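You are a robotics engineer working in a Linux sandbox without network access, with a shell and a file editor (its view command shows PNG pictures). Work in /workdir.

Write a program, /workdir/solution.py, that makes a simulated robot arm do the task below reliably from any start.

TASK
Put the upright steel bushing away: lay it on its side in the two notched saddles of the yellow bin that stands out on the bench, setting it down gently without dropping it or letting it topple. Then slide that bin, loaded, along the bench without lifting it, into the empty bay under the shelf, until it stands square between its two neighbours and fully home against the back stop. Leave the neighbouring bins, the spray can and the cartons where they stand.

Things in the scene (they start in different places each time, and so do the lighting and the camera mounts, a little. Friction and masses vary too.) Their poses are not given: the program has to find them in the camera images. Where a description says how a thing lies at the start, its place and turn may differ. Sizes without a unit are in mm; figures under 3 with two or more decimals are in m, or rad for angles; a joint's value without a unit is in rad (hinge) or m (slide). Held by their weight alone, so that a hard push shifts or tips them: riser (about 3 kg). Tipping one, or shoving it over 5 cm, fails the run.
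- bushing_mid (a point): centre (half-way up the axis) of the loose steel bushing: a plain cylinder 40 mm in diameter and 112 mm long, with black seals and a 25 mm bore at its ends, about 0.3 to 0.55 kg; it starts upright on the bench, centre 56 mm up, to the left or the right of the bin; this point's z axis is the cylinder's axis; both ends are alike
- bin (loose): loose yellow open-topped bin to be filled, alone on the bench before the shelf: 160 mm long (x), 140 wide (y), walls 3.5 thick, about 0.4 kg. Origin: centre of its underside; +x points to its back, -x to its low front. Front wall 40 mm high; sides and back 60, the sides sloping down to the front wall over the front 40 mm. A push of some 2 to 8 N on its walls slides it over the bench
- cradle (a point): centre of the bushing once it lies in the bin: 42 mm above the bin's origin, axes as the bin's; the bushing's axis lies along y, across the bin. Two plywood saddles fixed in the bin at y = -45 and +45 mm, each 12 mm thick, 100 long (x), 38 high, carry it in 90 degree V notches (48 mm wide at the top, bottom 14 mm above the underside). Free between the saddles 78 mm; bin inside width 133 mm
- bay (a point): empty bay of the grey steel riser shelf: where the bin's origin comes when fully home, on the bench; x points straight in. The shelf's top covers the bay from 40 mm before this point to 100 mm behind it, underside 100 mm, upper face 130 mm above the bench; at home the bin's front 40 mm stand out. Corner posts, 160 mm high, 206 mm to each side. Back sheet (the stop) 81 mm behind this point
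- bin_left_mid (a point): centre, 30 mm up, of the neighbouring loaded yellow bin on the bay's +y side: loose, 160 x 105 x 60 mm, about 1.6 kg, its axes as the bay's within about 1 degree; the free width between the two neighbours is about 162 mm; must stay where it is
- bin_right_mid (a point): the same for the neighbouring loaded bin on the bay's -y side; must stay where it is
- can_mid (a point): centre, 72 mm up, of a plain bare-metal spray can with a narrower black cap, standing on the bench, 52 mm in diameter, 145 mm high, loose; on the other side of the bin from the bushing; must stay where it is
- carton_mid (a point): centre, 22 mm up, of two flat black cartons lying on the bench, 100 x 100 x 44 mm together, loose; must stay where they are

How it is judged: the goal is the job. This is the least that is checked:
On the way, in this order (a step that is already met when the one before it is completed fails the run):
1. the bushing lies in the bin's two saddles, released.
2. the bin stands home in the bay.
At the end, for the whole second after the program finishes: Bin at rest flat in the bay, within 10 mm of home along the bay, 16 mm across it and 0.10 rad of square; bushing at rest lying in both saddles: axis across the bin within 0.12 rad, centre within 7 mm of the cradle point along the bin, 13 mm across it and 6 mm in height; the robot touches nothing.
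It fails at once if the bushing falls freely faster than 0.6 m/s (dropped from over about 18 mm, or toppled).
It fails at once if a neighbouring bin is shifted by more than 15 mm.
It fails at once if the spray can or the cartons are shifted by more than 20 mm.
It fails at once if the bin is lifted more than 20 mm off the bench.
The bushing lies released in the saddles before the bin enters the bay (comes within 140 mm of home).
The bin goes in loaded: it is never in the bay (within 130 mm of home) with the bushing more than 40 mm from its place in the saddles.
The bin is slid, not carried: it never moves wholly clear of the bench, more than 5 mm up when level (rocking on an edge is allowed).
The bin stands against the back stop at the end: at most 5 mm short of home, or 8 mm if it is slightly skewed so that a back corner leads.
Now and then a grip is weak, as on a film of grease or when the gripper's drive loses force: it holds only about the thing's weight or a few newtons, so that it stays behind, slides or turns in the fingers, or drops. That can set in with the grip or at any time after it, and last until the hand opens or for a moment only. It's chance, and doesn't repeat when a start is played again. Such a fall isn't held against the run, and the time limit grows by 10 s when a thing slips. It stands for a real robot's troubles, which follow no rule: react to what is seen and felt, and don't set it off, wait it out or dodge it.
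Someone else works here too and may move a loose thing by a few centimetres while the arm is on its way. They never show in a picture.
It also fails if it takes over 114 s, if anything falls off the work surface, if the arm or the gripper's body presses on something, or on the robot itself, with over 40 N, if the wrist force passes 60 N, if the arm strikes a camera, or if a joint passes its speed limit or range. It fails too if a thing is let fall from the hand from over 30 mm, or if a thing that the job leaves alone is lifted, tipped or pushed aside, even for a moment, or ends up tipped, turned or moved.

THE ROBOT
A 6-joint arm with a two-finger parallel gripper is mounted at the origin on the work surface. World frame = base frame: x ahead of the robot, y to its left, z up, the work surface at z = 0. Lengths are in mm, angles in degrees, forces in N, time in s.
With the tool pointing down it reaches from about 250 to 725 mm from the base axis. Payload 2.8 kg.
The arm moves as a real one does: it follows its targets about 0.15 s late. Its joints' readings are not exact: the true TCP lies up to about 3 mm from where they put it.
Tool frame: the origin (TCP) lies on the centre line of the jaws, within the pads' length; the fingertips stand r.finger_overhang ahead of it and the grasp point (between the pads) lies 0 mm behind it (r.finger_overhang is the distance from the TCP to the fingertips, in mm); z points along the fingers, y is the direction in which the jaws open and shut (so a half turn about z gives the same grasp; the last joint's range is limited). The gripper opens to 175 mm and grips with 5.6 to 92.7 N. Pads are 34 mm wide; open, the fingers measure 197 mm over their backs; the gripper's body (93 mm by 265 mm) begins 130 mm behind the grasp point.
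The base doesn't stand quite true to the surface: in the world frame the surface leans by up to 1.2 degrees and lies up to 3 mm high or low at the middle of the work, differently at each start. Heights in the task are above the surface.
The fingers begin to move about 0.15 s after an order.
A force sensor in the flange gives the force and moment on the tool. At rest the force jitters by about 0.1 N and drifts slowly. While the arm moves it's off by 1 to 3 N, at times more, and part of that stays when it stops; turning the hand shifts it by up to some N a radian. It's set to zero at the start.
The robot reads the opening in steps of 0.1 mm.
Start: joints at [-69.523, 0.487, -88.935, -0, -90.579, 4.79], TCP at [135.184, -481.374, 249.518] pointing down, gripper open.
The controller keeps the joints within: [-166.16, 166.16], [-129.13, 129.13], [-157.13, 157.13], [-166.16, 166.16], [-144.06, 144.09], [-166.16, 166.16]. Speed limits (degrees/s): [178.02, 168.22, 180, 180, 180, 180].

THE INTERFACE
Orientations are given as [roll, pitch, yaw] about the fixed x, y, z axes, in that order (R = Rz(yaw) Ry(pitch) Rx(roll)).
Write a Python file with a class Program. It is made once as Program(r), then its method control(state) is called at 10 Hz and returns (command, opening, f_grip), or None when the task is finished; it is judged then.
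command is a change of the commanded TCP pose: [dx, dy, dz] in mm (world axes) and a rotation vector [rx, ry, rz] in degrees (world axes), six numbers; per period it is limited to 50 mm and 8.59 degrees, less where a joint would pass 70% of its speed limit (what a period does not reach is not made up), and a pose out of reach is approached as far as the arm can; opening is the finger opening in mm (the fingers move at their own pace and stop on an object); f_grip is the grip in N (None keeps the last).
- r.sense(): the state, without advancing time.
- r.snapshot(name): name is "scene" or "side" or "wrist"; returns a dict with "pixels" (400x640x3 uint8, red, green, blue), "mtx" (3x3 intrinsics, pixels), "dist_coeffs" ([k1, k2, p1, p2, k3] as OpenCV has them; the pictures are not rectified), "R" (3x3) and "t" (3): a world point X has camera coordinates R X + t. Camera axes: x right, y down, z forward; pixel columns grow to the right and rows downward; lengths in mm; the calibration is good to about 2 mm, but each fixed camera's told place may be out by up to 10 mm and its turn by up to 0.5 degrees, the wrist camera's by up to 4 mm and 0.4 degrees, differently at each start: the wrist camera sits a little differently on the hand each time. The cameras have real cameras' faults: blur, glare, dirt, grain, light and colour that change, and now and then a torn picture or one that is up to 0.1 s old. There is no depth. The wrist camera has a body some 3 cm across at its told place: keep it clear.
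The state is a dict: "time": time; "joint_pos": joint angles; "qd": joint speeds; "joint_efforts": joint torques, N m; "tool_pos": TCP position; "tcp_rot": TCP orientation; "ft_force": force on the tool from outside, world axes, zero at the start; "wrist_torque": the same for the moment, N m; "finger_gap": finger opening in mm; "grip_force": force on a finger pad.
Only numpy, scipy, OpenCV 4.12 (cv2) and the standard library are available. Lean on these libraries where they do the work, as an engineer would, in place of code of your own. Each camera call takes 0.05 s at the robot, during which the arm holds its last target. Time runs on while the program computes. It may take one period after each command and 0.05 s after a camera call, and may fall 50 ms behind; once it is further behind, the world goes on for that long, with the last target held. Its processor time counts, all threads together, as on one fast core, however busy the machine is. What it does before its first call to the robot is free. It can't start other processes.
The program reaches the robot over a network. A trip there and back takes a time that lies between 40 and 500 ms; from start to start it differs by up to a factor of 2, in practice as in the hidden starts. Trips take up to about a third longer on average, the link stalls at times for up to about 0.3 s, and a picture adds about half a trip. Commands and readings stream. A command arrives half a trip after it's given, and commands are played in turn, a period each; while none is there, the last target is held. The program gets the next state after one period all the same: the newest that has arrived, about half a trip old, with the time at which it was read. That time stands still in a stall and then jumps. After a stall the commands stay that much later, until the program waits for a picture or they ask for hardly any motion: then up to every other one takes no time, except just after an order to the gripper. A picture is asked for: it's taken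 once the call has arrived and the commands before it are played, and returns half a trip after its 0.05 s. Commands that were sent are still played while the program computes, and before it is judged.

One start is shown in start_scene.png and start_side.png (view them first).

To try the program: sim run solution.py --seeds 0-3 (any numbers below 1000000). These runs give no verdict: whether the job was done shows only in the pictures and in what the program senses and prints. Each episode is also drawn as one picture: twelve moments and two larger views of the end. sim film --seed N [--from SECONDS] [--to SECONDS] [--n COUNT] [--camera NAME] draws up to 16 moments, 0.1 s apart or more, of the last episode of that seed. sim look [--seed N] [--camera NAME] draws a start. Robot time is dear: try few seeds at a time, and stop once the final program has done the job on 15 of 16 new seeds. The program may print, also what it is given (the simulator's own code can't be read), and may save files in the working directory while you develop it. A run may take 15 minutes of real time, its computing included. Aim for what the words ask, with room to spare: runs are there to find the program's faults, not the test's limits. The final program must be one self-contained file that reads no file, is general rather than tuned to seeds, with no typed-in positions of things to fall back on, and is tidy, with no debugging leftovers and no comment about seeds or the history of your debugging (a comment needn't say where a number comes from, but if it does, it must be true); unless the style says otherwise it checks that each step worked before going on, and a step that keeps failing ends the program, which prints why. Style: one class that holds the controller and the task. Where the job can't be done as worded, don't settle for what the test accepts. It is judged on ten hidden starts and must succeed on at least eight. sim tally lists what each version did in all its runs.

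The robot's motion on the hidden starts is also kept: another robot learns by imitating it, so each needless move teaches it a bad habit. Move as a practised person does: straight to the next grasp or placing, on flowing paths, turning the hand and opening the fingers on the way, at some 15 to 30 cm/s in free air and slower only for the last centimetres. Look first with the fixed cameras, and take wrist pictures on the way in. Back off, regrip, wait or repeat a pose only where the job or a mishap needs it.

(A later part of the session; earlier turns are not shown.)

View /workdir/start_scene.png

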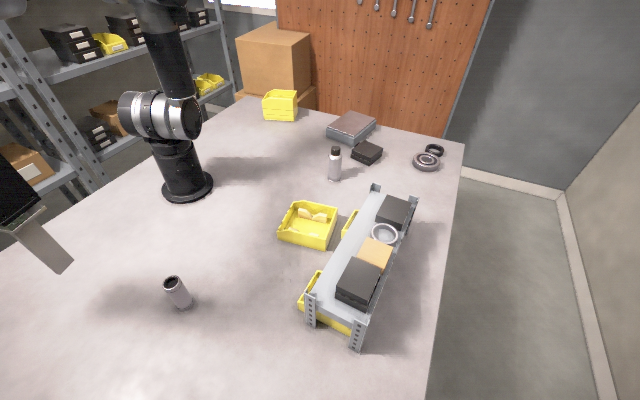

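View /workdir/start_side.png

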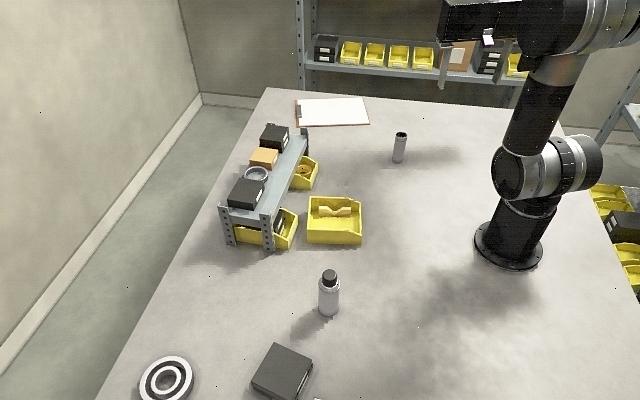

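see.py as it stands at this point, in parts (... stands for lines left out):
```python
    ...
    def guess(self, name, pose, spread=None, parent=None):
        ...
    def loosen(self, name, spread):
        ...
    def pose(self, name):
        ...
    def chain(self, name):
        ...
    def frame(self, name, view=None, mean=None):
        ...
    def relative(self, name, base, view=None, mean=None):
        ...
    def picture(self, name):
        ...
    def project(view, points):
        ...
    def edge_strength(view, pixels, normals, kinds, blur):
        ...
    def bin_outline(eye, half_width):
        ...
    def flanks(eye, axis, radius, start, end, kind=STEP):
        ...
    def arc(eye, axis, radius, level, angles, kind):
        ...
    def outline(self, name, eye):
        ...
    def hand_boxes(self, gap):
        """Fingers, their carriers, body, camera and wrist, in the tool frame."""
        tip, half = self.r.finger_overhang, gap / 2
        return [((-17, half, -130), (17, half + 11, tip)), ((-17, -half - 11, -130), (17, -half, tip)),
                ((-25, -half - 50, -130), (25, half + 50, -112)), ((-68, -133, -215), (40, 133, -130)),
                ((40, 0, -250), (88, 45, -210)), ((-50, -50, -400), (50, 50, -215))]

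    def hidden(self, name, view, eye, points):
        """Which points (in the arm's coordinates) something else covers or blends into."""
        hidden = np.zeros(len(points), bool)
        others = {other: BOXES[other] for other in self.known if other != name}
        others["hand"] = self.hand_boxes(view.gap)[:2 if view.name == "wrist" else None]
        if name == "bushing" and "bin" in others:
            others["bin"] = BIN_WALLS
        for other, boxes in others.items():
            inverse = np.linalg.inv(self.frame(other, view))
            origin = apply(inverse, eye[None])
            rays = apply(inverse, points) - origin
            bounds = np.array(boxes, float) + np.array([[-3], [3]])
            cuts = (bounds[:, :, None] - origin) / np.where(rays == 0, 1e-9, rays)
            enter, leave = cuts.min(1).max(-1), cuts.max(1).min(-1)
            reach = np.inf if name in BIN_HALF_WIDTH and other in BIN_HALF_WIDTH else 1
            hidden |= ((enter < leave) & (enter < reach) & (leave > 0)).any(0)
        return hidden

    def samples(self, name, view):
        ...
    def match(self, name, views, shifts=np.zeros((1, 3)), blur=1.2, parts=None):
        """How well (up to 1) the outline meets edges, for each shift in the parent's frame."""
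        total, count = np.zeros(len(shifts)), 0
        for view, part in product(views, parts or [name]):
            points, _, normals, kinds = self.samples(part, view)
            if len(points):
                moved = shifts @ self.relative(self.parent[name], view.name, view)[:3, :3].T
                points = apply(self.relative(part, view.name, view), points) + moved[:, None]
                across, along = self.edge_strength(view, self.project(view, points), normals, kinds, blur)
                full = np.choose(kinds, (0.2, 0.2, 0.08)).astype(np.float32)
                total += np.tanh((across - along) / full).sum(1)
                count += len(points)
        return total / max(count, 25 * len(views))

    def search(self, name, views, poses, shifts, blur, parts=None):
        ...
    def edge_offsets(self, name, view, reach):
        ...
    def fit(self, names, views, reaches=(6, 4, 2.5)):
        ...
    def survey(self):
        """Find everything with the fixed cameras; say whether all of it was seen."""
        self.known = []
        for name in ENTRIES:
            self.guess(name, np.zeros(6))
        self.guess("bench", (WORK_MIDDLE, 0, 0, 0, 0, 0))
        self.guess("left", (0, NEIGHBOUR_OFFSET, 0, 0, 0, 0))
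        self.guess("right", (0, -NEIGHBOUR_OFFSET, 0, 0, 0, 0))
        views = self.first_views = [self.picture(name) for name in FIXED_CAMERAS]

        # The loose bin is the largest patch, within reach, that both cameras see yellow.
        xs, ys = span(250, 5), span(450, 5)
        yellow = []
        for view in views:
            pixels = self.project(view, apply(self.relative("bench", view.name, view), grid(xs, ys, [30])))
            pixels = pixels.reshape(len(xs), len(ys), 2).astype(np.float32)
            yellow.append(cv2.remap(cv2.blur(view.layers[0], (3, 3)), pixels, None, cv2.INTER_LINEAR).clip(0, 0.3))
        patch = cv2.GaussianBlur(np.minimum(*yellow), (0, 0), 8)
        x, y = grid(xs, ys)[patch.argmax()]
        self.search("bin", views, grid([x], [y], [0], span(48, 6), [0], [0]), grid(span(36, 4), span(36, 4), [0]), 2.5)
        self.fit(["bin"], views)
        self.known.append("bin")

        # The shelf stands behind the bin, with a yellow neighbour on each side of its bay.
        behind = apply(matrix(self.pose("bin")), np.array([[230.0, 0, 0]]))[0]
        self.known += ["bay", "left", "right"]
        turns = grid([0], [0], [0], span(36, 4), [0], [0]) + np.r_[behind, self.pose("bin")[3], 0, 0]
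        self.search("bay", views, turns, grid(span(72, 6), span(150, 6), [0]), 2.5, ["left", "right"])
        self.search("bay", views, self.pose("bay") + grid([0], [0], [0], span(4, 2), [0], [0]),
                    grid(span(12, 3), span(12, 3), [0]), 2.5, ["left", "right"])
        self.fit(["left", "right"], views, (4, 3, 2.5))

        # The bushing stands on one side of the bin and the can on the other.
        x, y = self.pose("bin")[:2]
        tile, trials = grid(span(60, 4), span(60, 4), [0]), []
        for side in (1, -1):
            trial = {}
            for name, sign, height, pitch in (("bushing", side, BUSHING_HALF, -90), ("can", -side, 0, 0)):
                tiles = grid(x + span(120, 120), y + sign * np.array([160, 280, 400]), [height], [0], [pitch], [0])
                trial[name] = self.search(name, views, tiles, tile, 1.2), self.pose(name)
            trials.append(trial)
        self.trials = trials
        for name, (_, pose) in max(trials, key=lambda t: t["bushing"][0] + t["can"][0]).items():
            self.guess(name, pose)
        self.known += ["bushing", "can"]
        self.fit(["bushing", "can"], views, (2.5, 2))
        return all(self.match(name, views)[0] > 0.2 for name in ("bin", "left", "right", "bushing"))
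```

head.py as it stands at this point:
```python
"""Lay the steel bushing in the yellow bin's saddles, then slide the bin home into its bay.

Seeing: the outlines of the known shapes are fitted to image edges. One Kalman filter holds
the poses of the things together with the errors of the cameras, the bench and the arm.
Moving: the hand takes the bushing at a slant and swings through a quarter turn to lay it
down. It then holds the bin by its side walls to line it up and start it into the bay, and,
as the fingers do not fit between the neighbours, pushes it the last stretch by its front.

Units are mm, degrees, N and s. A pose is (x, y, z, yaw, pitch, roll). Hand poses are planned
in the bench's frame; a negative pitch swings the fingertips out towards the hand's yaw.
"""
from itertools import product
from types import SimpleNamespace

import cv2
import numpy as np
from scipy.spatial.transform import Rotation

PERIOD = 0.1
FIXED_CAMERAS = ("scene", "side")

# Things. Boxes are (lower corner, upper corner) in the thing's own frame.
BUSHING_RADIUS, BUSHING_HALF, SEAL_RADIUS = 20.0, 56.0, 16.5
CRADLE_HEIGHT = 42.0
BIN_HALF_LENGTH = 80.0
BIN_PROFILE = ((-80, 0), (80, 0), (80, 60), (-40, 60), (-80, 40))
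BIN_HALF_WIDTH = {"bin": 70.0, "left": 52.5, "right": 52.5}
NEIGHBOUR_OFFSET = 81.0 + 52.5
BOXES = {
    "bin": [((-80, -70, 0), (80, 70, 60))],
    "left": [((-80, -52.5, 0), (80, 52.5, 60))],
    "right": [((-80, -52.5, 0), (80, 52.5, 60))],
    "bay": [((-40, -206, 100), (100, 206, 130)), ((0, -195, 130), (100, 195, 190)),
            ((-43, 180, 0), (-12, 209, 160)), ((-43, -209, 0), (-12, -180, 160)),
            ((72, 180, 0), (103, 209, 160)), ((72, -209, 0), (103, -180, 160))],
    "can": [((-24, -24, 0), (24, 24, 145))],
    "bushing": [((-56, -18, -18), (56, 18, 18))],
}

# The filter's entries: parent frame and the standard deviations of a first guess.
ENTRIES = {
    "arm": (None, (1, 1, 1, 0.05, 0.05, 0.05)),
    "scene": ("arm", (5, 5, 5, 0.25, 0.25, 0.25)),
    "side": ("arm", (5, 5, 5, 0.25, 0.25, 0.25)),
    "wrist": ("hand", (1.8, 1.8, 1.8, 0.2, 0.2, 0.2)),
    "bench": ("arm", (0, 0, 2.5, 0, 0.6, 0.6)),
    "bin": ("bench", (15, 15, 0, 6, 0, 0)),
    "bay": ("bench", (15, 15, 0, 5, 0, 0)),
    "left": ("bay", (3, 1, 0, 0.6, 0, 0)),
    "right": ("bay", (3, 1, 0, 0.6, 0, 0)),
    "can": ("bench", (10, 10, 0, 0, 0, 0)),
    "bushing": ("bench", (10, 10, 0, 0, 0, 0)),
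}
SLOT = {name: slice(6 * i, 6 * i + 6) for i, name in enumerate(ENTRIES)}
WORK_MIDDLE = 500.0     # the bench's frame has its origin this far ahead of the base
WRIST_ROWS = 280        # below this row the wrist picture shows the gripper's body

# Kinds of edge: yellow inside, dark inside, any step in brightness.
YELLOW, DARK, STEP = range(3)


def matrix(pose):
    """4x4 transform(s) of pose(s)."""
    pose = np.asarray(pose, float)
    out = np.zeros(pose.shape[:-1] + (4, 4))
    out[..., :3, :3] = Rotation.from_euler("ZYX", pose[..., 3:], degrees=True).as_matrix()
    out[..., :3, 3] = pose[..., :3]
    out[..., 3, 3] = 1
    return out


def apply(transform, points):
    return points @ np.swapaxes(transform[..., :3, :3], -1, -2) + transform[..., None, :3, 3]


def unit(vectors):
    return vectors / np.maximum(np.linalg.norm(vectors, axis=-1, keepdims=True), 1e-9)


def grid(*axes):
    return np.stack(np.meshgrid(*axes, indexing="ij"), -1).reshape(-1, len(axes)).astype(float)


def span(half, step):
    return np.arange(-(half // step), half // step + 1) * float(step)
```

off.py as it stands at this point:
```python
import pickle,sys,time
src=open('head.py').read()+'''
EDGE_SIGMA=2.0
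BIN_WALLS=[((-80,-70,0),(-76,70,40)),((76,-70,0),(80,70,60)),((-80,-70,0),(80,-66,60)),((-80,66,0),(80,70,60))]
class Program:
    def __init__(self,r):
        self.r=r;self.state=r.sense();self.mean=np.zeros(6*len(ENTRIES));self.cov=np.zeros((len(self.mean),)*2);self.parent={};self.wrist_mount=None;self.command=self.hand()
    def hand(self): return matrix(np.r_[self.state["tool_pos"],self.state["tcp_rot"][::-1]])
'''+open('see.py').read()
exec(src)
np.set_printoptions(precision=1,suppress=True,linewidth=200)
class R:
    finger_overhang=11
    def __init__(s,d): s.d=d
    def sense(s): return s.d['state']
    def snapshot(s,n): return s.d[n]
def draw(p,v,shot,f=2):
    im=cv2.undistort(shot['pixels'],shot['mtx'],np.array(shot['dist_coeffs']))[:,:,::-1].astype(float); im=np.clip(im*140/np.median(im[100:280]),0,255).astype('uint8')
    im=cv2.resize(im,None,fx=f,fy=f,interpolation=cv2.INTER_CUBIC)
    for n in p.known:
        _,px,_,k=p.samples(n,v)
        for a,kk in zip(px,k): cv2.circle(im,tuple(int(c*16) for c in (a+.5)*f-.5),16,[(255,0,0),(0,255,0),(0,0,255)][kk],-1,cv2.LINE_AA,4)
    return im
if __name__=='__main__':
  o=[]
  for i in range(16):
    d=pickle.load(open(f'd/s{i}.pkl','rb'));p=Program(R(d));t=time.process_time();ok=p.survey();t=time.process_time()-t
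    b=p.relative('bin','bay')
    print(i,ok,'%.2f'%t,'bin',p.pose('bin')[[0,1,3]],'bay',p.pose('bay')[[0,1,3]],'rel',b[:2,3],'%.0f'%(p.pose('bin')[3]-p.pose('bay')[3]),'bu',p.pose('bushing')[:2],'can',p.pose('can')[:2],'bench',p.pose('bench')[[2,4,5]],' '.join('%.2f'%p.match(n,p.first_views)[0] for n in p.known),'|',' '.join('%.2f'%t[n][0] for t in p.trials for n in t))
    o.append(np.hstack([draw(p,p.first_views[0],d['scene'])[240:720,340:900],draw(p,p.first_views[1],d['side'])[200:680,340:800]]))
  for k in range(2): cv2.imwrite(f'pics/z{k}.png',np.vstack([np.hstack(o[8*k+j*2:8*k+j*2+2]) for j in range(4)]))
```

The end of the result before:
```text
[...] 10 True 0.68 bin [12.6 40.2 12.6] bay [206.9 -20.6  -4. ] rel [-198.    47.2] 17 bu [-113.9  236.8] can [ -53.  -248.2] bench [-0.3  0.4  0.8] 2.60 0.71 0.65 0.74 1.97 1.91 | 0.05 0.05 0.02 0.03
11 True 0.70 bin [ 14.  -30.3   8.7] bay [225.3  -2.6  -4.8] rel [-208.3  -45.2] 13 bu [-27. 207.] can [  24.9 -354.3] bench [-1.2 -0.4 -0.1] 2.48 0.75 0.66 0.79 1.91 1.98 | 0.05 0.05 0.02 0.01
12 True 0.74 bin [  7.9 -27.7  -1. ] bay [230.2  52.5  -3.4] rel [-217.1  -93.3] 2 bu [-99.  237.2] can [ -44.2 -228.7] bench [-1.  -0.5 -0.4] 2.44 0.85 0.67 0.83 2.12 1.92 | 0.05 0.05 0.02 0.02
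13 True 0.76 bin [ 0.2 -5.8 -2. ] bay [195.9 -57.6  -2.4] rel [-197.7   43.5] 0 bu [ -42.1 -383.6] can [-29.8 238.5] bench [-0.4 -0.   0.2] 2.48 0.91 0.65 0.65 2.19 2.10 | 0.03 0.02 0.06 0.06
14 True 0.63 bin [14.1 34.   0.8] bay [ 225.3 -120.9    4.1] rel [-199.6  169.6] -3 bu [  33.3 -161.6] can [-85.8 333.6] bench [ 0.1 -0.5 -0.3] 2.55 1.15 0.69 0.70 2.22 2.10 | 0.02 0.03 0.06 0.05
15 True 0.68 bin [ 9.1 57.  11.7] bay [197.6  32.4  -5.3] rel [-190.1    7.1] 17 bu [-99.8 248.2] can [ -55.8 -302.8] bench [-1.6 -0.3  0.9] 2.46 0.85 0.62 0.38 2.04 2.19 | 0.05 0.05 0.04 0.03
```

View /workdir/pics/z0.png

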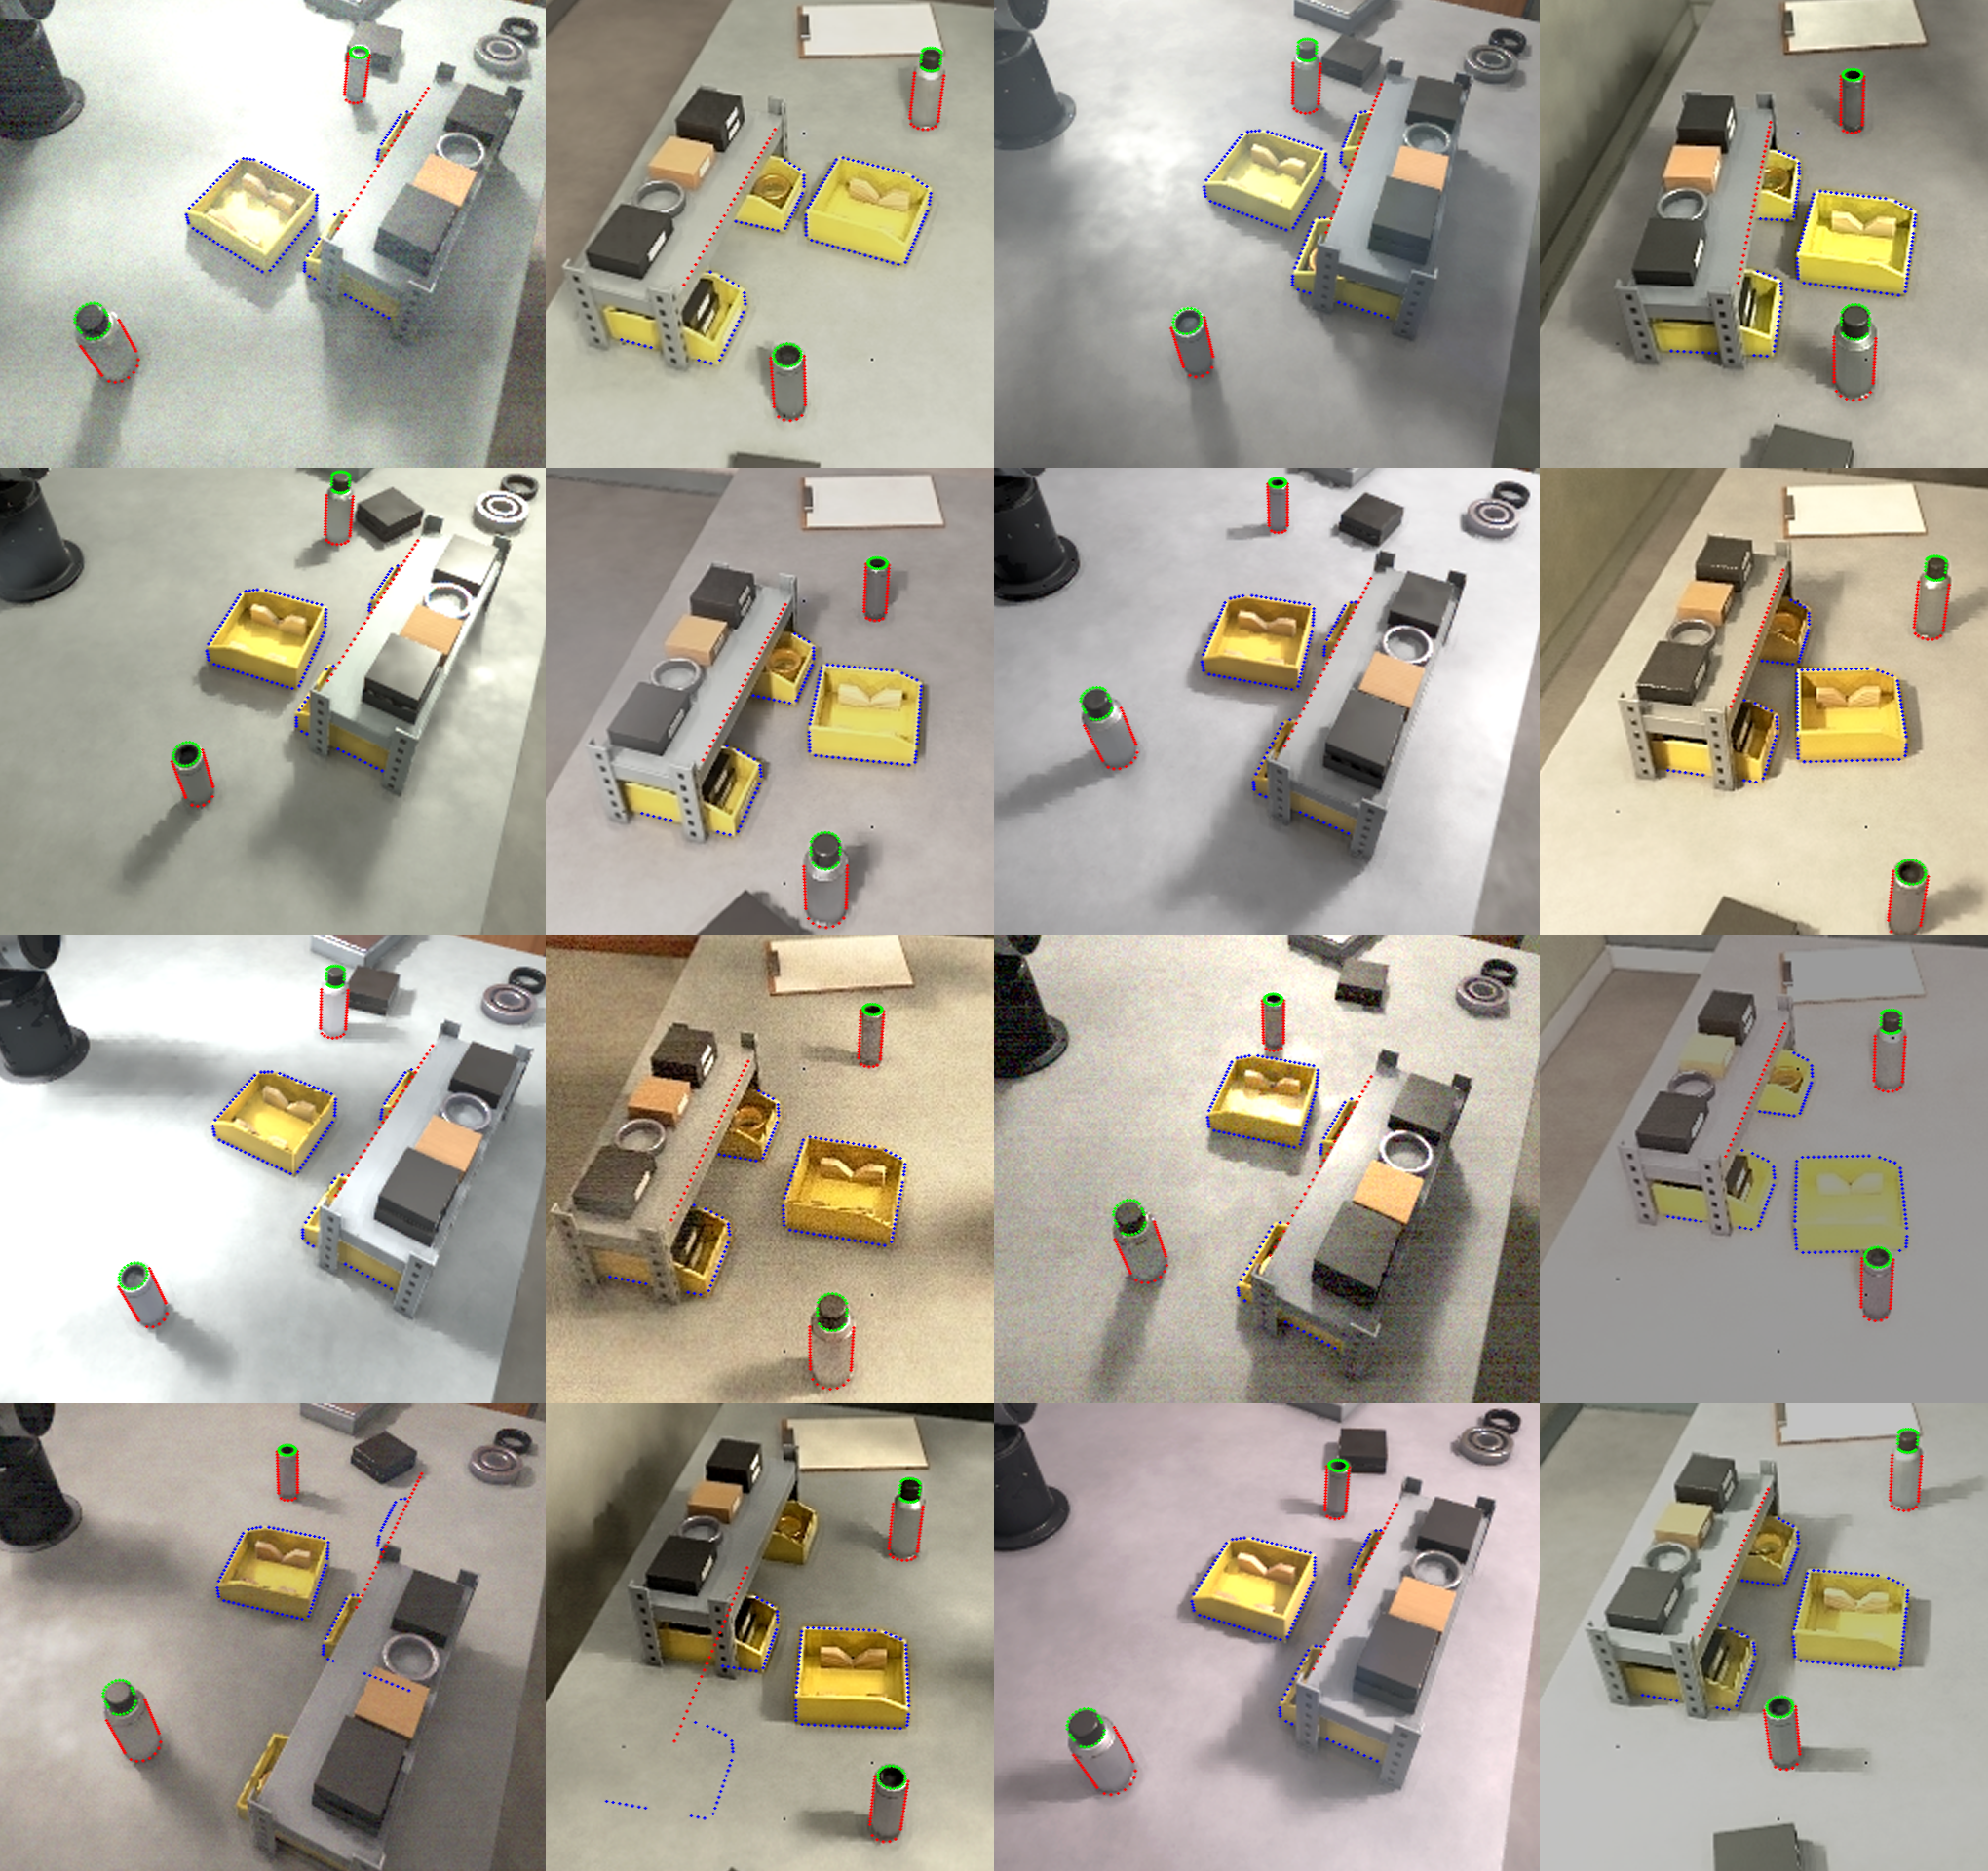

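```bash
cd /workdir; python3 - <<'E'
s=open('see.py').read()
s=s.replace("count += len(points)\n","count += len(kinds)\n")
a=s.index("        behind = apply(");b=s.index('        self.search("bay", views, self.pose("bay") + grid')
s=s[:a]+'''        x, y = self.pose("bin")[:2]
        self.known += ["bay", "left", "right"]
        self.search("bay", views, grid([x + 220], [y], [0], span(15, 5), [0], [0]),
                    grid(span(64, 8), span(280, 8), [0]), 2.5, ["left", "right"])
'''+s[b:]
s=s.replace('''        x, y = self.pose("bin")[:2]
        tile,''','''        tile,''').replace("        self.trials = trials\n","")
a=s.index('        tip, half = self.r.finger');b=s.index('    def hidden')
s=s[:a]+'''        tip, half = -self.r.finger_overhang, gap / 2
        return [((-17, half, tip), (17, half + 11, 130)), ((-17, -half - 11, tip), (17, -half, 130)),
                ((-25, -half - 30, 115), (25, half + 30, 130)), ((-74, -133, 130), (25, 133, 215)),
                ((25, -45, 210), (88, 0, 250)), ((-50, -50, 215), (50, 50, 400))]

'''+s[b:]
s=s.replace("in the tool frame.","in the hand's frame.")
s=s.replace('''        if name == "bushing" and "bin" in others:
            others["bin"] = BIN_WALLS
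''','')
open('see.py','w').write(s)
h=open('head.py').read()
h=h.replace('''    "bin": [((-80, -70, 0), (80, 70, 60))],''','''    "bin": [((-80, -70, 0), (-76, 70, 40)), ((76, -70, 0), (80, 70, 60)), ((-80, -70, 0), (80, 70, 4)),
            ((-80, -70, 0), (80, -66, 60)), ((-80, 66, 0), (80, 70, 60))],''')
h=h.replace('''
# Kinds of edge''','''EDGE_SIGMA = 2.0        # px; generous, as neighbouring edge points err together
SEEN = 0.25             # the least match at which a thing counts as seen

# Kinds of edge''')
h=h.replace('''

def matrix(''','''
# The arm. The hand's frame is the tool's turned about x, so that z points to the wrist.
TOOL_TO_HAND = np.diag([1.0, -1, -1, 1])
SHOULDER_HEIGHT, UPPER_ARM, FOREARM, WRIST_OFFSET, HAND_LENGTH = 289.0, 351.4, 495.3, 50.4, 395.9
JOINT_RANGE = np.array([160, 120, 150, 158, 130, 158])      # kept well inside the limits
FAST, NEAR, SLIDE, CREEP = 280.0, 110.0, 110.0, 6.0         # mm/s
TURN_RATE, JOINT_RATE = 70.0, 100.0                         # degrees/s

# The job.
BYSTANDERS = ("bay", "left", "right", "can")
BUSHING_GRIP, BIN_GRIP = 45.0, 22.0
PICK_GAP, RELEASE_GAP, WIDE_GAP, PUSH_GAP = 110.0, 68.0, 175.0, 95.0
LINE_UP, HAND_OVER = -180.0, -56.0      # the bin's x in the bay: before it enters; when pushing starts
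ATTEMPTS = 4


class Failure(Exception):
    """A step could not be done; the message says why."""


def matrix(''')
h=h.replace('''def apply(''','''def pose_of(transform):
    return np.r_[transform[:3, 3], Rotation.from_matrix(transform[:3, :3]).as_euler("ZYX", degrees=True)]


def raised(pose, height):
    return pose + np.array([0, 0, height, 0, 0, 0])


def apply(''')
open('head.py','w').write(h)
E
cat > init.py <<'E'
class Program:
    def __init__(self, r):
        self.r = r
        self.state = r.sense()
        self.command = self.hand()
        self.opening, self.grip = WIDE_GAP, BUSHING_GRIP
        self.mean = np.zeros(6 * len(ENTRIES))
        self.cov = np.zeros((len(self.mean), len(self.mean)))
        self.parent, self.known = {}, []
        self.wrist_mount = self.first_views = None
        self.steps = self.task()

    def control(self, state):
        self.state = state
        try:
            target = next(self.steps)
        except StopIteration:
            return None
        except Failure as failure:
            print("Stopped:", failure)
            return None
        turn = Rotation.from_matrix(target[:3, :3] @ self.command[:3, :3].T).as_rotvec(degrees=True)
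        step = np.r_[target[:3, 3] - self.command[:3, 3], turn]
        self.command = target
        return step, self.opening, self.grip

    def hand(self):
        """The hand's frame as last read."""
        return matrix(np.r_[self.state["tool_pos"], self.state["tcp_rot"][::-1]]) @ TOOL_TO_HAND

E
cat > act.py <<'E'

    def refind(self, name, view, turns):
        """Look for a thing around its known place, in case it has moved; say whether it is seen."""
        before = self.pose(name)
        score = self.search(name, [view], before + grid([0], [0], [0], turns, [0], [0]),
                            grid(span(72, 3), span(72, 3), [0]), 2.5)
        change = self.pose(name) - before
        if score > SEEN and (np.linalg.norm(change[:2]) > 10 or abs(change[3]) > 3):
            self.guess(name, self.pose(name), np.sign(np.diag(self.cov)[SLOT[name]]) * (8, 8, 2, 4, 2, 2))
        else:
            self.mean[SLOT[name]] = before
        if score > SEEN:
            self.fit([name], [view], (10, 6, 3, 2))
        return score > SEEN and self.match(name, [view])[0] > SEEN

    # ---------------------------------------------------------------- planning

    def here(self):
        return pose_of(self.relative("hand", "bench"))

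    def at(self, name, *offsets):
        """The bench pose reached from an entry's frame through the given poses."""
        transform = self.relative(name, "bench")
        for offset in offsets:
            transform = transform @ matrix(offset)
        return pose_of(transform)

    def joints(self, poses):
        """Joint angles (elbow up, wrist bent down), near enough to judge reach."""
        hands = self.frame("bench") @ matrix(poses)
        down = -hands[:, :3, 2]
        wrist = centre = hands[:, :3, 3] - HAND_LENGTH * down - (0, 0, SHOULDER_HEIGHT)
        for _ in range(3):
            base = np.arctan2(wrist[:, 1], wrist[:, 0])
            distance = np.linalg.norm(wrist, axis=1)
            elbow = np.arccos(np.clip((distance ** 2 - UPPER_ARM ** 2 - FOREARM ** 2) / (2 * UPPER_ARM * FOREARM), -1, 1))
            shoulder = np.arccos(wrist[:, 2] / distance) - np.arctan2(FOREARM * np.sin(elbow), UPPER_ARM + FOREARM * np.cos(elbow))
            forearm = np.c_[np.sin(shoulder + elbow)[:, None] * np.c_[np.cos(base), np.sin(base)], np.cos(shoulder + elbow)]
            hinge = unit(np.cross(forearm, down))
            wrist = centre + WRIST_OFFSET * hinge
        level = np.c_[-np.sin(base), np.cos(base), 0 * base]

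        def angle(start, end, axis):
            return np.arctan2(np.sum(np.cross(start, end) * axis, 1), np.sum(start * end, 1))

        return np.degrees(np.c_[base, shoulder, -elbow, angle(level, hinge, forearm), -angle(forearm, down, hinge),
                                angle(hinge, hands[:, :3, 1], down)])

    def reachable(self, path):
        """Whether a path keeps clear of joint limits, a stretched elbow and a straight wrist."""
        joints = np.abs(self.joints(path))
        return np.all(joints < JOINT_RANGE) and np.all(joints[:, [2, 4]] > 20)

    def clearance(self, path, gap, names, load=None):
        """The least distance of the hand, and of a bushing held at `load`, from the named things."""
        points = []
        for low, high in self.hand_boxes(gap):
            block = grid(*(np.linspace(a, b, 2 + int((b - a) / 36)) for a, b in zip(low, high)))
            points.append(block[np.any((block == low) | (block == high), 1)])
        if load is not None:
            points.append(apply(matrix(load), grid(span(BUSHING_HALF, 28), (-17, 17), (-17, 17))))
        points = apply(matrix(path), np.vstack(points)).reshape(-1, 3)
        points = points[points[:, 2] < 240]
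        least = 50.0
        for name in names:
            local = apply(self.relative("bench", name), points)
            for low, high in BOXES[name]:
                outside = np.maximum(np.maximum(low - local, local - high), 0)
                least = np.sqrt(np.einsum("ij,ij->i", outside, outside).min(initial=least ** 2))
        return least

    @staticmethod
    def trajectory(start, legs):
        """One pose a period through legs of (pose, speed), with the corners and ends rounded."""
        poses, times = [start], [0.0]
        for pose, speed in legs:
            step = pose - poses[-1]
            times.append(times[-1] + max(np.linalg.norm(step[:3]) / speed, np.linalg.norm(step[3:]) / TURN_RATE, 1e-3))
            poses.append(pose)
        window = np.hanning(9 if max(speed for _, speed in legs) >= FAST else 6)[1:-1]
        clock = PERIOD * np.arange(2 - len(window), np.ceil(times[-1] / PERIOD) + len(window))
        return np.column_stack([np.convolve(np.interp(clock, times, column), window / window.sum(), "valid")
                                for column in np.transpose(poses)])

    def route(self, start, goal, gap, leave=(), load=None):
        """The lowest path through free air that keeps clear of everything, and its clearance."""
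        names = [name for name in self.known if name != "bushing" or load is None]
        first = leave[-1][0] if leave else start
        best = -1, None
        for height in (0, 150, 190, 230, 280):
            legs = list(leave)
            for share in (0.25, 0.75):
                via = first + share * (goal - first)
                legs.append((raised(via, max(0, height - via[2])), FAST))
            path = self.trajectory(start, legs + [(goal, FAST)])
            if not self.reachable(path) or np.abs(np.diff(self.joints(path), axis=0)).max() > JOINT_RATE * PERIOD:
                continue
            free = path[np.linalg.norm(path[:, :3] - start[:3], axis=1) >= np.linalg.norm(first[:3] - start[:3])]
            room = self.clearance(np.vstack([free[::2], goal]), gap, names, load)
            if room > best[0] + 2:
                best = room, path
            if room > 22:
                break
        return best

    def cradle_pose(self, load, side):
        """The hand pose that lays a bushing held at `load` in the saddles."""
        return self.at("bin", (0, 0, CRADLE_HEIGHT, 90 * side, 0, 0), pose_of(np.linalg.inv(matrix(load))))

    def plan_pick(self):
        """Choose the grasp and the side to lay from: least joint travel with room to spare."""
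        bushing = self.pose("bushing")
        upright = bushing[4] < -60
        turns = (product(span(150, 15), (-45, -52, -60)) if upright else
                 product((bushing[3] + np.array([0, 180]) + 180) % 360 - 180, (0, -20, 20)))
        plans = []
        for (yaw, pitch), side in product(turns, (1, -1)):
            rise = bushing[4] if upright else bushing[4] * np.cos(np.radians(yaw - bushing[3]))
            load = np.array([0, 0, 4 if upright else 2, 0, rise - pitch, 0])
            grasp = pose_of(matrix(np.r_[bushing[:3], yaw, pitch, 0]) @ matrix(np.r_[-load[:3], 0, 0, 0]))
            approach = pose_of(matrix(grasp) @ matrix((0, 0, 95, 0, 0, 0)))
            plans.append(SimpleNamespace(grasp=grasp, approach=approach, load=load, side=side,
                                         lay=self.cradle_pose(load, side)))
        start, after = self.here(), self.at("bin", (-60, 0, 100, 0, -15, 0))
        stops = np.array([(start, p.approach, p.grasp, p.lay, after) for p in plans])
        joints = self.joints(stops.reshape(-1, 6)).reshape(len(plans), -1, 6)
        travel = np.linalg.norm(np.diff(joints, axis=1), axis=2).sum(1)
        gap = PICK_GAP if bushing[2] < 30 or upright else RELEASE_GAP
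        best = 3, None
        for plan in (plans[i] for i in np.argsort(travel)):
            down = np.linspace(plan.approach, plan.grasp, 3)
            if not self.reachable(np.vstack([down, plan.lay, raised(plan.lay, 70)])):
                continue
            room = min(self.clearance(down, gap, BYSTANDERS), self.clearance(down, gap, ["bin"]) + 10,
                       self.clearance(plan.lay[None], RELEASE_GAP, BYSTANDERS))
            if room > best[0]:
                way_in, plan.path = self.route(start, plan.approach, gap)
                way_on, _ = self.route(plan.grasp, raised(plan.lay, 70), 40, [(raised(plan.grasp, 70), NEAR)], plan.load)
                room = min(room, way_in, way_on)
            if room > best[0]:
                best = room, plan
            if room > 20:
                break
        if best[1] is None:
            raise Failure("there is no clear way to take the bushing to the bin")
        best[1].gap = gap
        return best[1]

    # ---------------------------------------------------------------- moving

    def follow(self, path, until=None):
        """Play a path; return True if `until` cut it short."""
        for target in self.frame("bench") @ matrix(path):
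            yield target
            if until and until():
                return True
        return False

    def move(self, *legs, until=None):
        return (yield from self.follow(self.trajectory(self.here(), legs), until))

    def travel(self, goal, gap, leave=(), load=None, until=None):
        room, path = self.route(self.here(), goal, gap, leave, load)
        if room < 3:
            raise Failure("there is no clear way for the hand")
        return (yield from self.follow(path, until))

    def wait(self, seconds, until=None):
        return (yield from self.follow(np.tile(self.here(), (round(seconds / PERIOD), 1)), until))

    def close(self, width, grip):
        """Close the fingers; say whether they stopped on something of this width."""
        self.opening, self.grip = 0.0, grip
        yield from self.wait(2.5, lambda: self.state["grip_force"] > 0.5 * grip or self.state["finger_gap"] < width - 10)
        return abs(self.state["finger_gap"] - width) < 6

    def let_go(self, gap):
        held = self.state["finger_gap"]
        self.opening = gap
        yield from self.wait(1.5, lambda: self.state["finger_gap"] > min(held + 2, gap - 2))

    def force(self, direction=(0, 0, 1)):
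        return float(np.dot(self.state["ft_force"], direction))

    def look(self, test):
        """Take a wrist picture that passes `test`, trying again in case one is torn."""
        yield self.command
        for _ in range(2):
            if test(self.picture("wrist")):
                return True
        return False

    # ---------------------------------------------------------------- the task

    def task(self):
        if not any(self.survey() for _ in range(ATTEMPTS)):
            raise Failure("the fixed cameras do not show the bin, its neighbours and the bushing")
        plan = self.plan_pick()
        self.opening = plan.gap
        yield from self.follow(plan.path)
        before = self.pose("bushing")
        ok = yield from self.look(lambda view: self.refind("bushing", view, [0]))
        shift = np.r_[(self.pose("bushing") - before)[:3], 0, 0, 0]
        print(ok, shift, plan.grasp, plan.side)
        grasp = plan.grasp + shift
        yield from self.move(((plan.approach + 2 * plan.grasp) / 3 + shift, 160), (grasp, NEAR))
        ok = yield from self.close(40, BUSHING_GRIP)
        self.guess("bushing", plan.load, (3, 0.3, 3, 0.3, 2, 0), "hand")
        yield from self.travel(raised(plan.lay, 70), 40, [(raised(grasp, 70), NEAR)], plan.load)
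        ok = yield from self.look(lambda view: self.refind("bin", view, span(12, 4)) and not self.fit(["bushing","left","right"], [view]))
        print(ok, self.pose("bushing"), plan.load)
        lay = self.cradle_pose(self.pose("bushing"), plan.side)
        yield from self.move((raised(lay, 45), NEAR), (raised(lay, 5), NEAR))
        rest = self.force()
        hit = yield from self.move((raised(lay, -7), CREEP), until=lambda: self.force() > rest + 4)
        print('touch', hit, pose_of(np.linalg.inv(self.frame("bench")) @ self.hand()) - lay, self.here() - lay)
        yield from self.let_go(RELEASE_GAP)
        self.guess("bushing", (0, 0, CRADLE_HEIGHT, 90, 0, 0), (1, 4, 1, 1, 1, 0), "bin")
        self.loosen("bin", (3, 1, 0, 1, 0, 0))
        hold = np.array([-58, 0, 27, 0, -18, 0.])
        yield from self.travel(self.at("bin", raised(hold, 85)), 120, [(raised(self.here(), 65), 150)])
        self.opening = WIDE_GAP
        ok = yield from self.look(lambda view: self.refind("bin", view, span(12, 4)) and not self.fit(["bushing","left","right"], [view]))
        print(ok, self.pose("bushing"))
        yield from self.move((self.at("bin", hold), NEAR))
        ok = yield from self.close(140, BIN_GRIP)
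        yield from self.move((self.at("bay", (LINE_UP, 0, 0, 0, 0, 0), hold), SLIDE))
        self.guess("bin", self.at("bay", (LINE_UP, 0, 0, 0, 0, 0)) * (1,1,0,1,0,0), (3, 3, 0, 2, 0, 0))
        ok = yield from self.look(lambda view: self.refind("bin", view, span(12, 4)) and not self.fit(["left","right"], [view]))
        print(ok, pose_of(self.relative("bin", "bay")))
        hold = pose_of(self.relative("hand", "bin"))
        yield from self.move((self.at("bay", (LINE_UP+8, 0, 0, 0, 0, 0), hold), SLIDE),(self.at("bay", (HAND_OVER, 0, 0, 0, 0, 0), hold), SLIDE))
        self.guess("bin", self.at("bay", (HAND_OVER, 0, 0, 0, 0, 0)) * (1,1,0,1,0,0), (3, 3, 0, 2, 0, 0))
        yield from self.let_go(158)
        yield from self.move((self.at("bin", (-112, 0, 27, 0, -18, 0)), NEAR))
        self.opening = PUSH_GAP
        ok = yield from self.look(lambda view: not self.fit(["bin","left","right"], [view]))
        print(ok, pose_of(self.relative("bin", "bay")))
        yield from self.move((self.at("bay", (-99.6 - 12, 0, 27, 0, -18, 0)), 70))
        axis = self.frame("bay")[:3, 0]
        rest = self.force(axis)
        hit = yield from self.move((self.at("bay", (-99.6 + 12, 0, 27, 0, -18, 0)), CREEP), until=lambda: self.force(axis) < rest - 7)
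        print('stop', hit, pose_of(np.linalg.inv(self.frame("bay")) @ self.hand()))
        yield from self.move((self.at("bay", (-140, 0, 70, 0, -18, 0)), NEAR))
        self.guess("bin", self.at("bay") * (1,1,0,1,0,0), (3, 3, 0, 2, 0, 0))
        ok = yield from self.look(lambda view: not self.fit(["bin","left","right"], [view]))
        print(ok, pose_of(self.relative("bin", "bay")))
E
cat > dbg.py <<'E'

import pickle as _pk, time as _tm, sys as _sys
np.set_printoptions(precision=1,suppress=True,linewidth=200)
_Base=Program
class _R:
    def __init__(s,r): s.r=r; s.finger_overhang=r.finger_overhang; s.last=None
    def sense(s): return s.r.sense()
    def snapshot(s,n): s.last=s.r.snapshot(n); return s.last
class Program(_Base):
    def __init__(s,r):
        s.log=[];s.pics=[];s.pend=[];_Base.__init__(s,_R(r))
    def snap(s): return dict(mean=s.mean.copy(),cov=s.cov.copy(),parent=dict(s.parent),known=list(s.known),command=s.command.copy())
    def picture(s,n):
        v=_Base.picture(s,n)
        d=dict(name=n,shot=s.r.last,state=s.state,before=s.snap(),wm=s.wrist_mount); s.pics.append(d); s.pend.append(d); return v
    def control(s,st):
        t=_tm.process_time()
        try: o=_Base.control(s,st)
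        except Exception:
            import traceback; print(traceback.format_exc()); o=None
        for d in s.pend: d['after']=s.snap()
        s.pend=[]
        g=s.steps; w=[]
        while g is not None and getattr(g,'gi_frame',None) is not None: w.append('%s:%d'%(g.gi_code.co_name,g.gi_frame.f_lineno)); g=g.gi_yieldfrom
        s.log.append(dict(st=st,cmd=s.command.copy(),open=s.opening,w=w,cpu=_tm.process_time()-t,bench=s.frame('bench') if s.parent else None))
        if o is None: _pk.dump((s.log,s.pics),open('d/run_%s.pkl'%TAG,'wb'))
        return o
E
cat > go.sh <<'E'
#!/bin/bash
# usage: go.sh seed...   (solution.py plus the recording wrapper)
for s in "$@"; do (cat solution.py dbg.py ${EXTRA}; echo "TAG=$s") > d/dev_$s.py; sim run d/dev_$s.py --seeds $s; done
E
chmod +x go.sh; cat head.py init.py see.py act.py > solution.py
cat > off.py <<'E'
import pickle,sys,time
exec(open('solution.py').read())
np.set_printoptions(precision=1,suppress=True,linewidth=220)
class R:
    finger_overhang=11
    def __init__(s,d): s.d=d
    def sense(s): return s.d['state']
    def snapshot(s,n): return s.d[n]
def draw(p,v,shot,f=2):
    im=cv2.undistort(shot['pixels'],shot['mtx'],np.array(shot['dist_coeffs']))[:,:,::-1].astype(float); im=np.clip(im*120/np.median(im[100:280]),0,255).astype('uint8')
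    im=cv2.resize(im,None,fx=f,fy=f,interpolation=cv2.INTER_CUBIC)
    for n in p.known:
        _,px,_,k=p.samples(n,v)
        for a,kk in zip(px,k): cv2.circle(im,tuple(int(c*16) for c in (a+.5)*f-.5),20,[(255,0,0),(0,255,0),(0,0,255)][kk],-1,cv2.LINE_AA,4)
    return im
def load(d,when):
    p=Program(R({'state':d['state'],d['name']:d['shot']})); p.wrist_mount=d['wm']
    def put():
        for k,v in d[when].items(): setattr(p,k,v.copy())
    put(); v=p.picture(d['name']) if p.parent else None; put(); return p,v
if __name__=='__main__':
  for i in range(16):
    d=pickle.load(open(f'd/s{i}.pkl','rb'));p=Program(R(d));t=time.process_time();ok=p.survey();t=time.process_time()-t
    b=p.relative('bin','bay'); t2=time.process_time(); pl=p.plan_pick(); t2=time.process_time()-t2
    print(i,ok,'%.2f %.2f'%(t,t2),'rel',b[:2,3],'bu',p.pose('bushing')[:2],' '.join('%.2f'%p.match(n,p.first_views)[0] for n in p.known),pl.grasp[3:5],pl.side,p.joints(np.array([pl.grasp,pl.lay])).round().ravel(),len(pl.path),pl.path[:,2].max().round())
  print(p.joints(np.array([[-20,-30,130,-90,35,0],[30,-265,220,-27,-35,0]])))
E
OMP_NUM_THREADS=1 python3 off.py
```

```text
0 True 0.56 0.07 rel [-204.  -142.3] bu [ 55.9 304.2] 0.77 0.68 0.60 0.66 0.56 0.74 [ 75. -45.] 1 [   7.   14. -108.   56.  -54. -101.   25.   31.  -96.  -35.  -84.  -42.] 36 256.0
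1 True 0.51 0.16 rel [-187.8  -11.7] bu [  65.8 -284.3] 0.84 0.56 0.83 0.85 0.89 0.77 [-60. -45.] -1 [  -3.    6. -127.  -67.  -40.  108.  -22.   26.  -95.   42.  -82.   54.] 24 247.0
2 True 0.57 0.06 rel [-203.7  -65.6] bu [  48.  -252.9] 0.89 0.88 0.60 0.65 0.88 0.71 [ 30. -45.] 1 [ -49.   17. -105.   54.  -61. -108.   35.   28. -100.  -37.  -81.  -43.] 23 258.0
3 True 0.58 0.06 rel [-188.2   52.3] bu [-117.2  338.9] 0.87 0.92 0.68 0.68 0.87 0.77 [105. -45.] 1 [  13.   10. -113.   50.  -68. -117.   37.   21. -110.  -43.  -75.  -45.] 36 258.0
4 True 0.61 0.09 rel [-231.   -25.6] bu [   7.9 -318.5] 0.84 0.50 0.64 0.70 0.89 0.68 [-90. -45.] -1 [  -1.   18. -113.  -53.  -62.  120.  -22.   24.  -98.   43.  -80.   55.] 23 249.0
5 True 0.69 0.06 rel [-212.4  131.7] bu [-51.5 219.4] 0.82 0.69 0.67 0.75 0.91 0.85 [ 90. -45.] 1 [  -4.   10. -114.   50.  -70. -118.   39.   26. -103.  -39.  -79.  -44.] 32 258.0
6 True 0.81 0.05 rel [-224.1  191.7] bu [-75.8 290.5] 0.89 0.65 0.77 0.71 0.87 0.81 [105. -45.] 1 [   6.   16. -106.   47.  -74. -119.   40.   27. -100.  -37.  -82.  -43.] 34 252.0
7 True 0.62 0.06 rel [-215.1   -1.8] bu [ 62.5 245.4] 0.88 0.89 0.64 0.70 0.76 0.72 [ 75. -45.] 1 [   0.   15. -107.   55.  -58. -105.   33.   26. -102.  -37.  -81.  -43.] 35 258.0
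8 True 0.64 0.06 rel [-220.  -136.9] bu [ -26.4 -423.3] 0.80 0.70 0.73 0.81 0.85 0.52 [-120.  -45.] -1 [-13.  35. -88. -44. -77. 125. -29.  30. -89.  39. -86.  51.] 24 280.0
9 True 0.62 0.10 rel [-198.6   35.1] bu [  22.2 -340.9] 0.81 0.70 0.77 0.81 0.91 0.72 [ 30. -52.] 1 [ -60.   28.  -95.   57.  -70. -117.   36.   21. -104.  -34.  -77.  -48.] 23 249.0
10 True 0.66 0.06 rel [-198.1   47. ] bu [-113.3  236.8] 0.88 0.62 0.65 0.74 0.81 0.76 [105. -45.] 1 [  -0.   11. -112.   45.  -77. -124.   38.   24. -105.  -40.  -77.  -46.] 33 253.0
11 True 0.61 0.05 rel [-208.3  -45.2] bu [-27.3 207. ] 0.84 0.65 0.66 0.73 0.79 0.79 [ 90. -45.] 1 [  -4.   13. -110.   49.  -70. -117.   31.   22. -109.  -43.  -75.  -46.] 32 251.0
12 True 0.63 0.05 rel [-217.4  -93.5] bu [-99.1 238. ] 0.82 0.73 0.67 0.76 0.87 0.76 [105. -45.] 1 [   1.   12. -111.   45.  -75. -123.   30.   27. -101.  -38.  -81.  -42.] 33 251.0
13 True 0.58 0.11 rel [-197.8   43.1] bu [ -41.5 -383.9] 0.84 0.79 0.65 0.65 0.90 0.83 [-90. -45.] -1 [ -10.   12. -120.  -57.  -56.  118.  -26.   27.  -94.   41.  -83.   52.] 20 250.0
14 True 0.62 0.05 rel [-199.7  169.3] bu [  33.5 -162. ] 0.86 0.99 0.68 0.66 0.91 0.83 [ 45. -45.] 1 [ -43.   15. -107.   51.  -66. -113.   36.   31.  -96.  -36.  -84.  -41.] 25 250.0
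15 True 0.58 0.06 rel [-190.1    7.4] bu [-99.4 247.6] 0.85 0.73 0.62 0.38 0.84 0.87 [105. -45.] 1 [   1.   12. -111.   46.  -76. -124.   40.   25. -104.  -39.  -79.  -44.] 33 260.0
[[ -24.5   13.6  -94.8   32.4  -88.3   59.6]
 [ -19.8  -21.  -120.5   -4.6  -45.8    9.7]]
```

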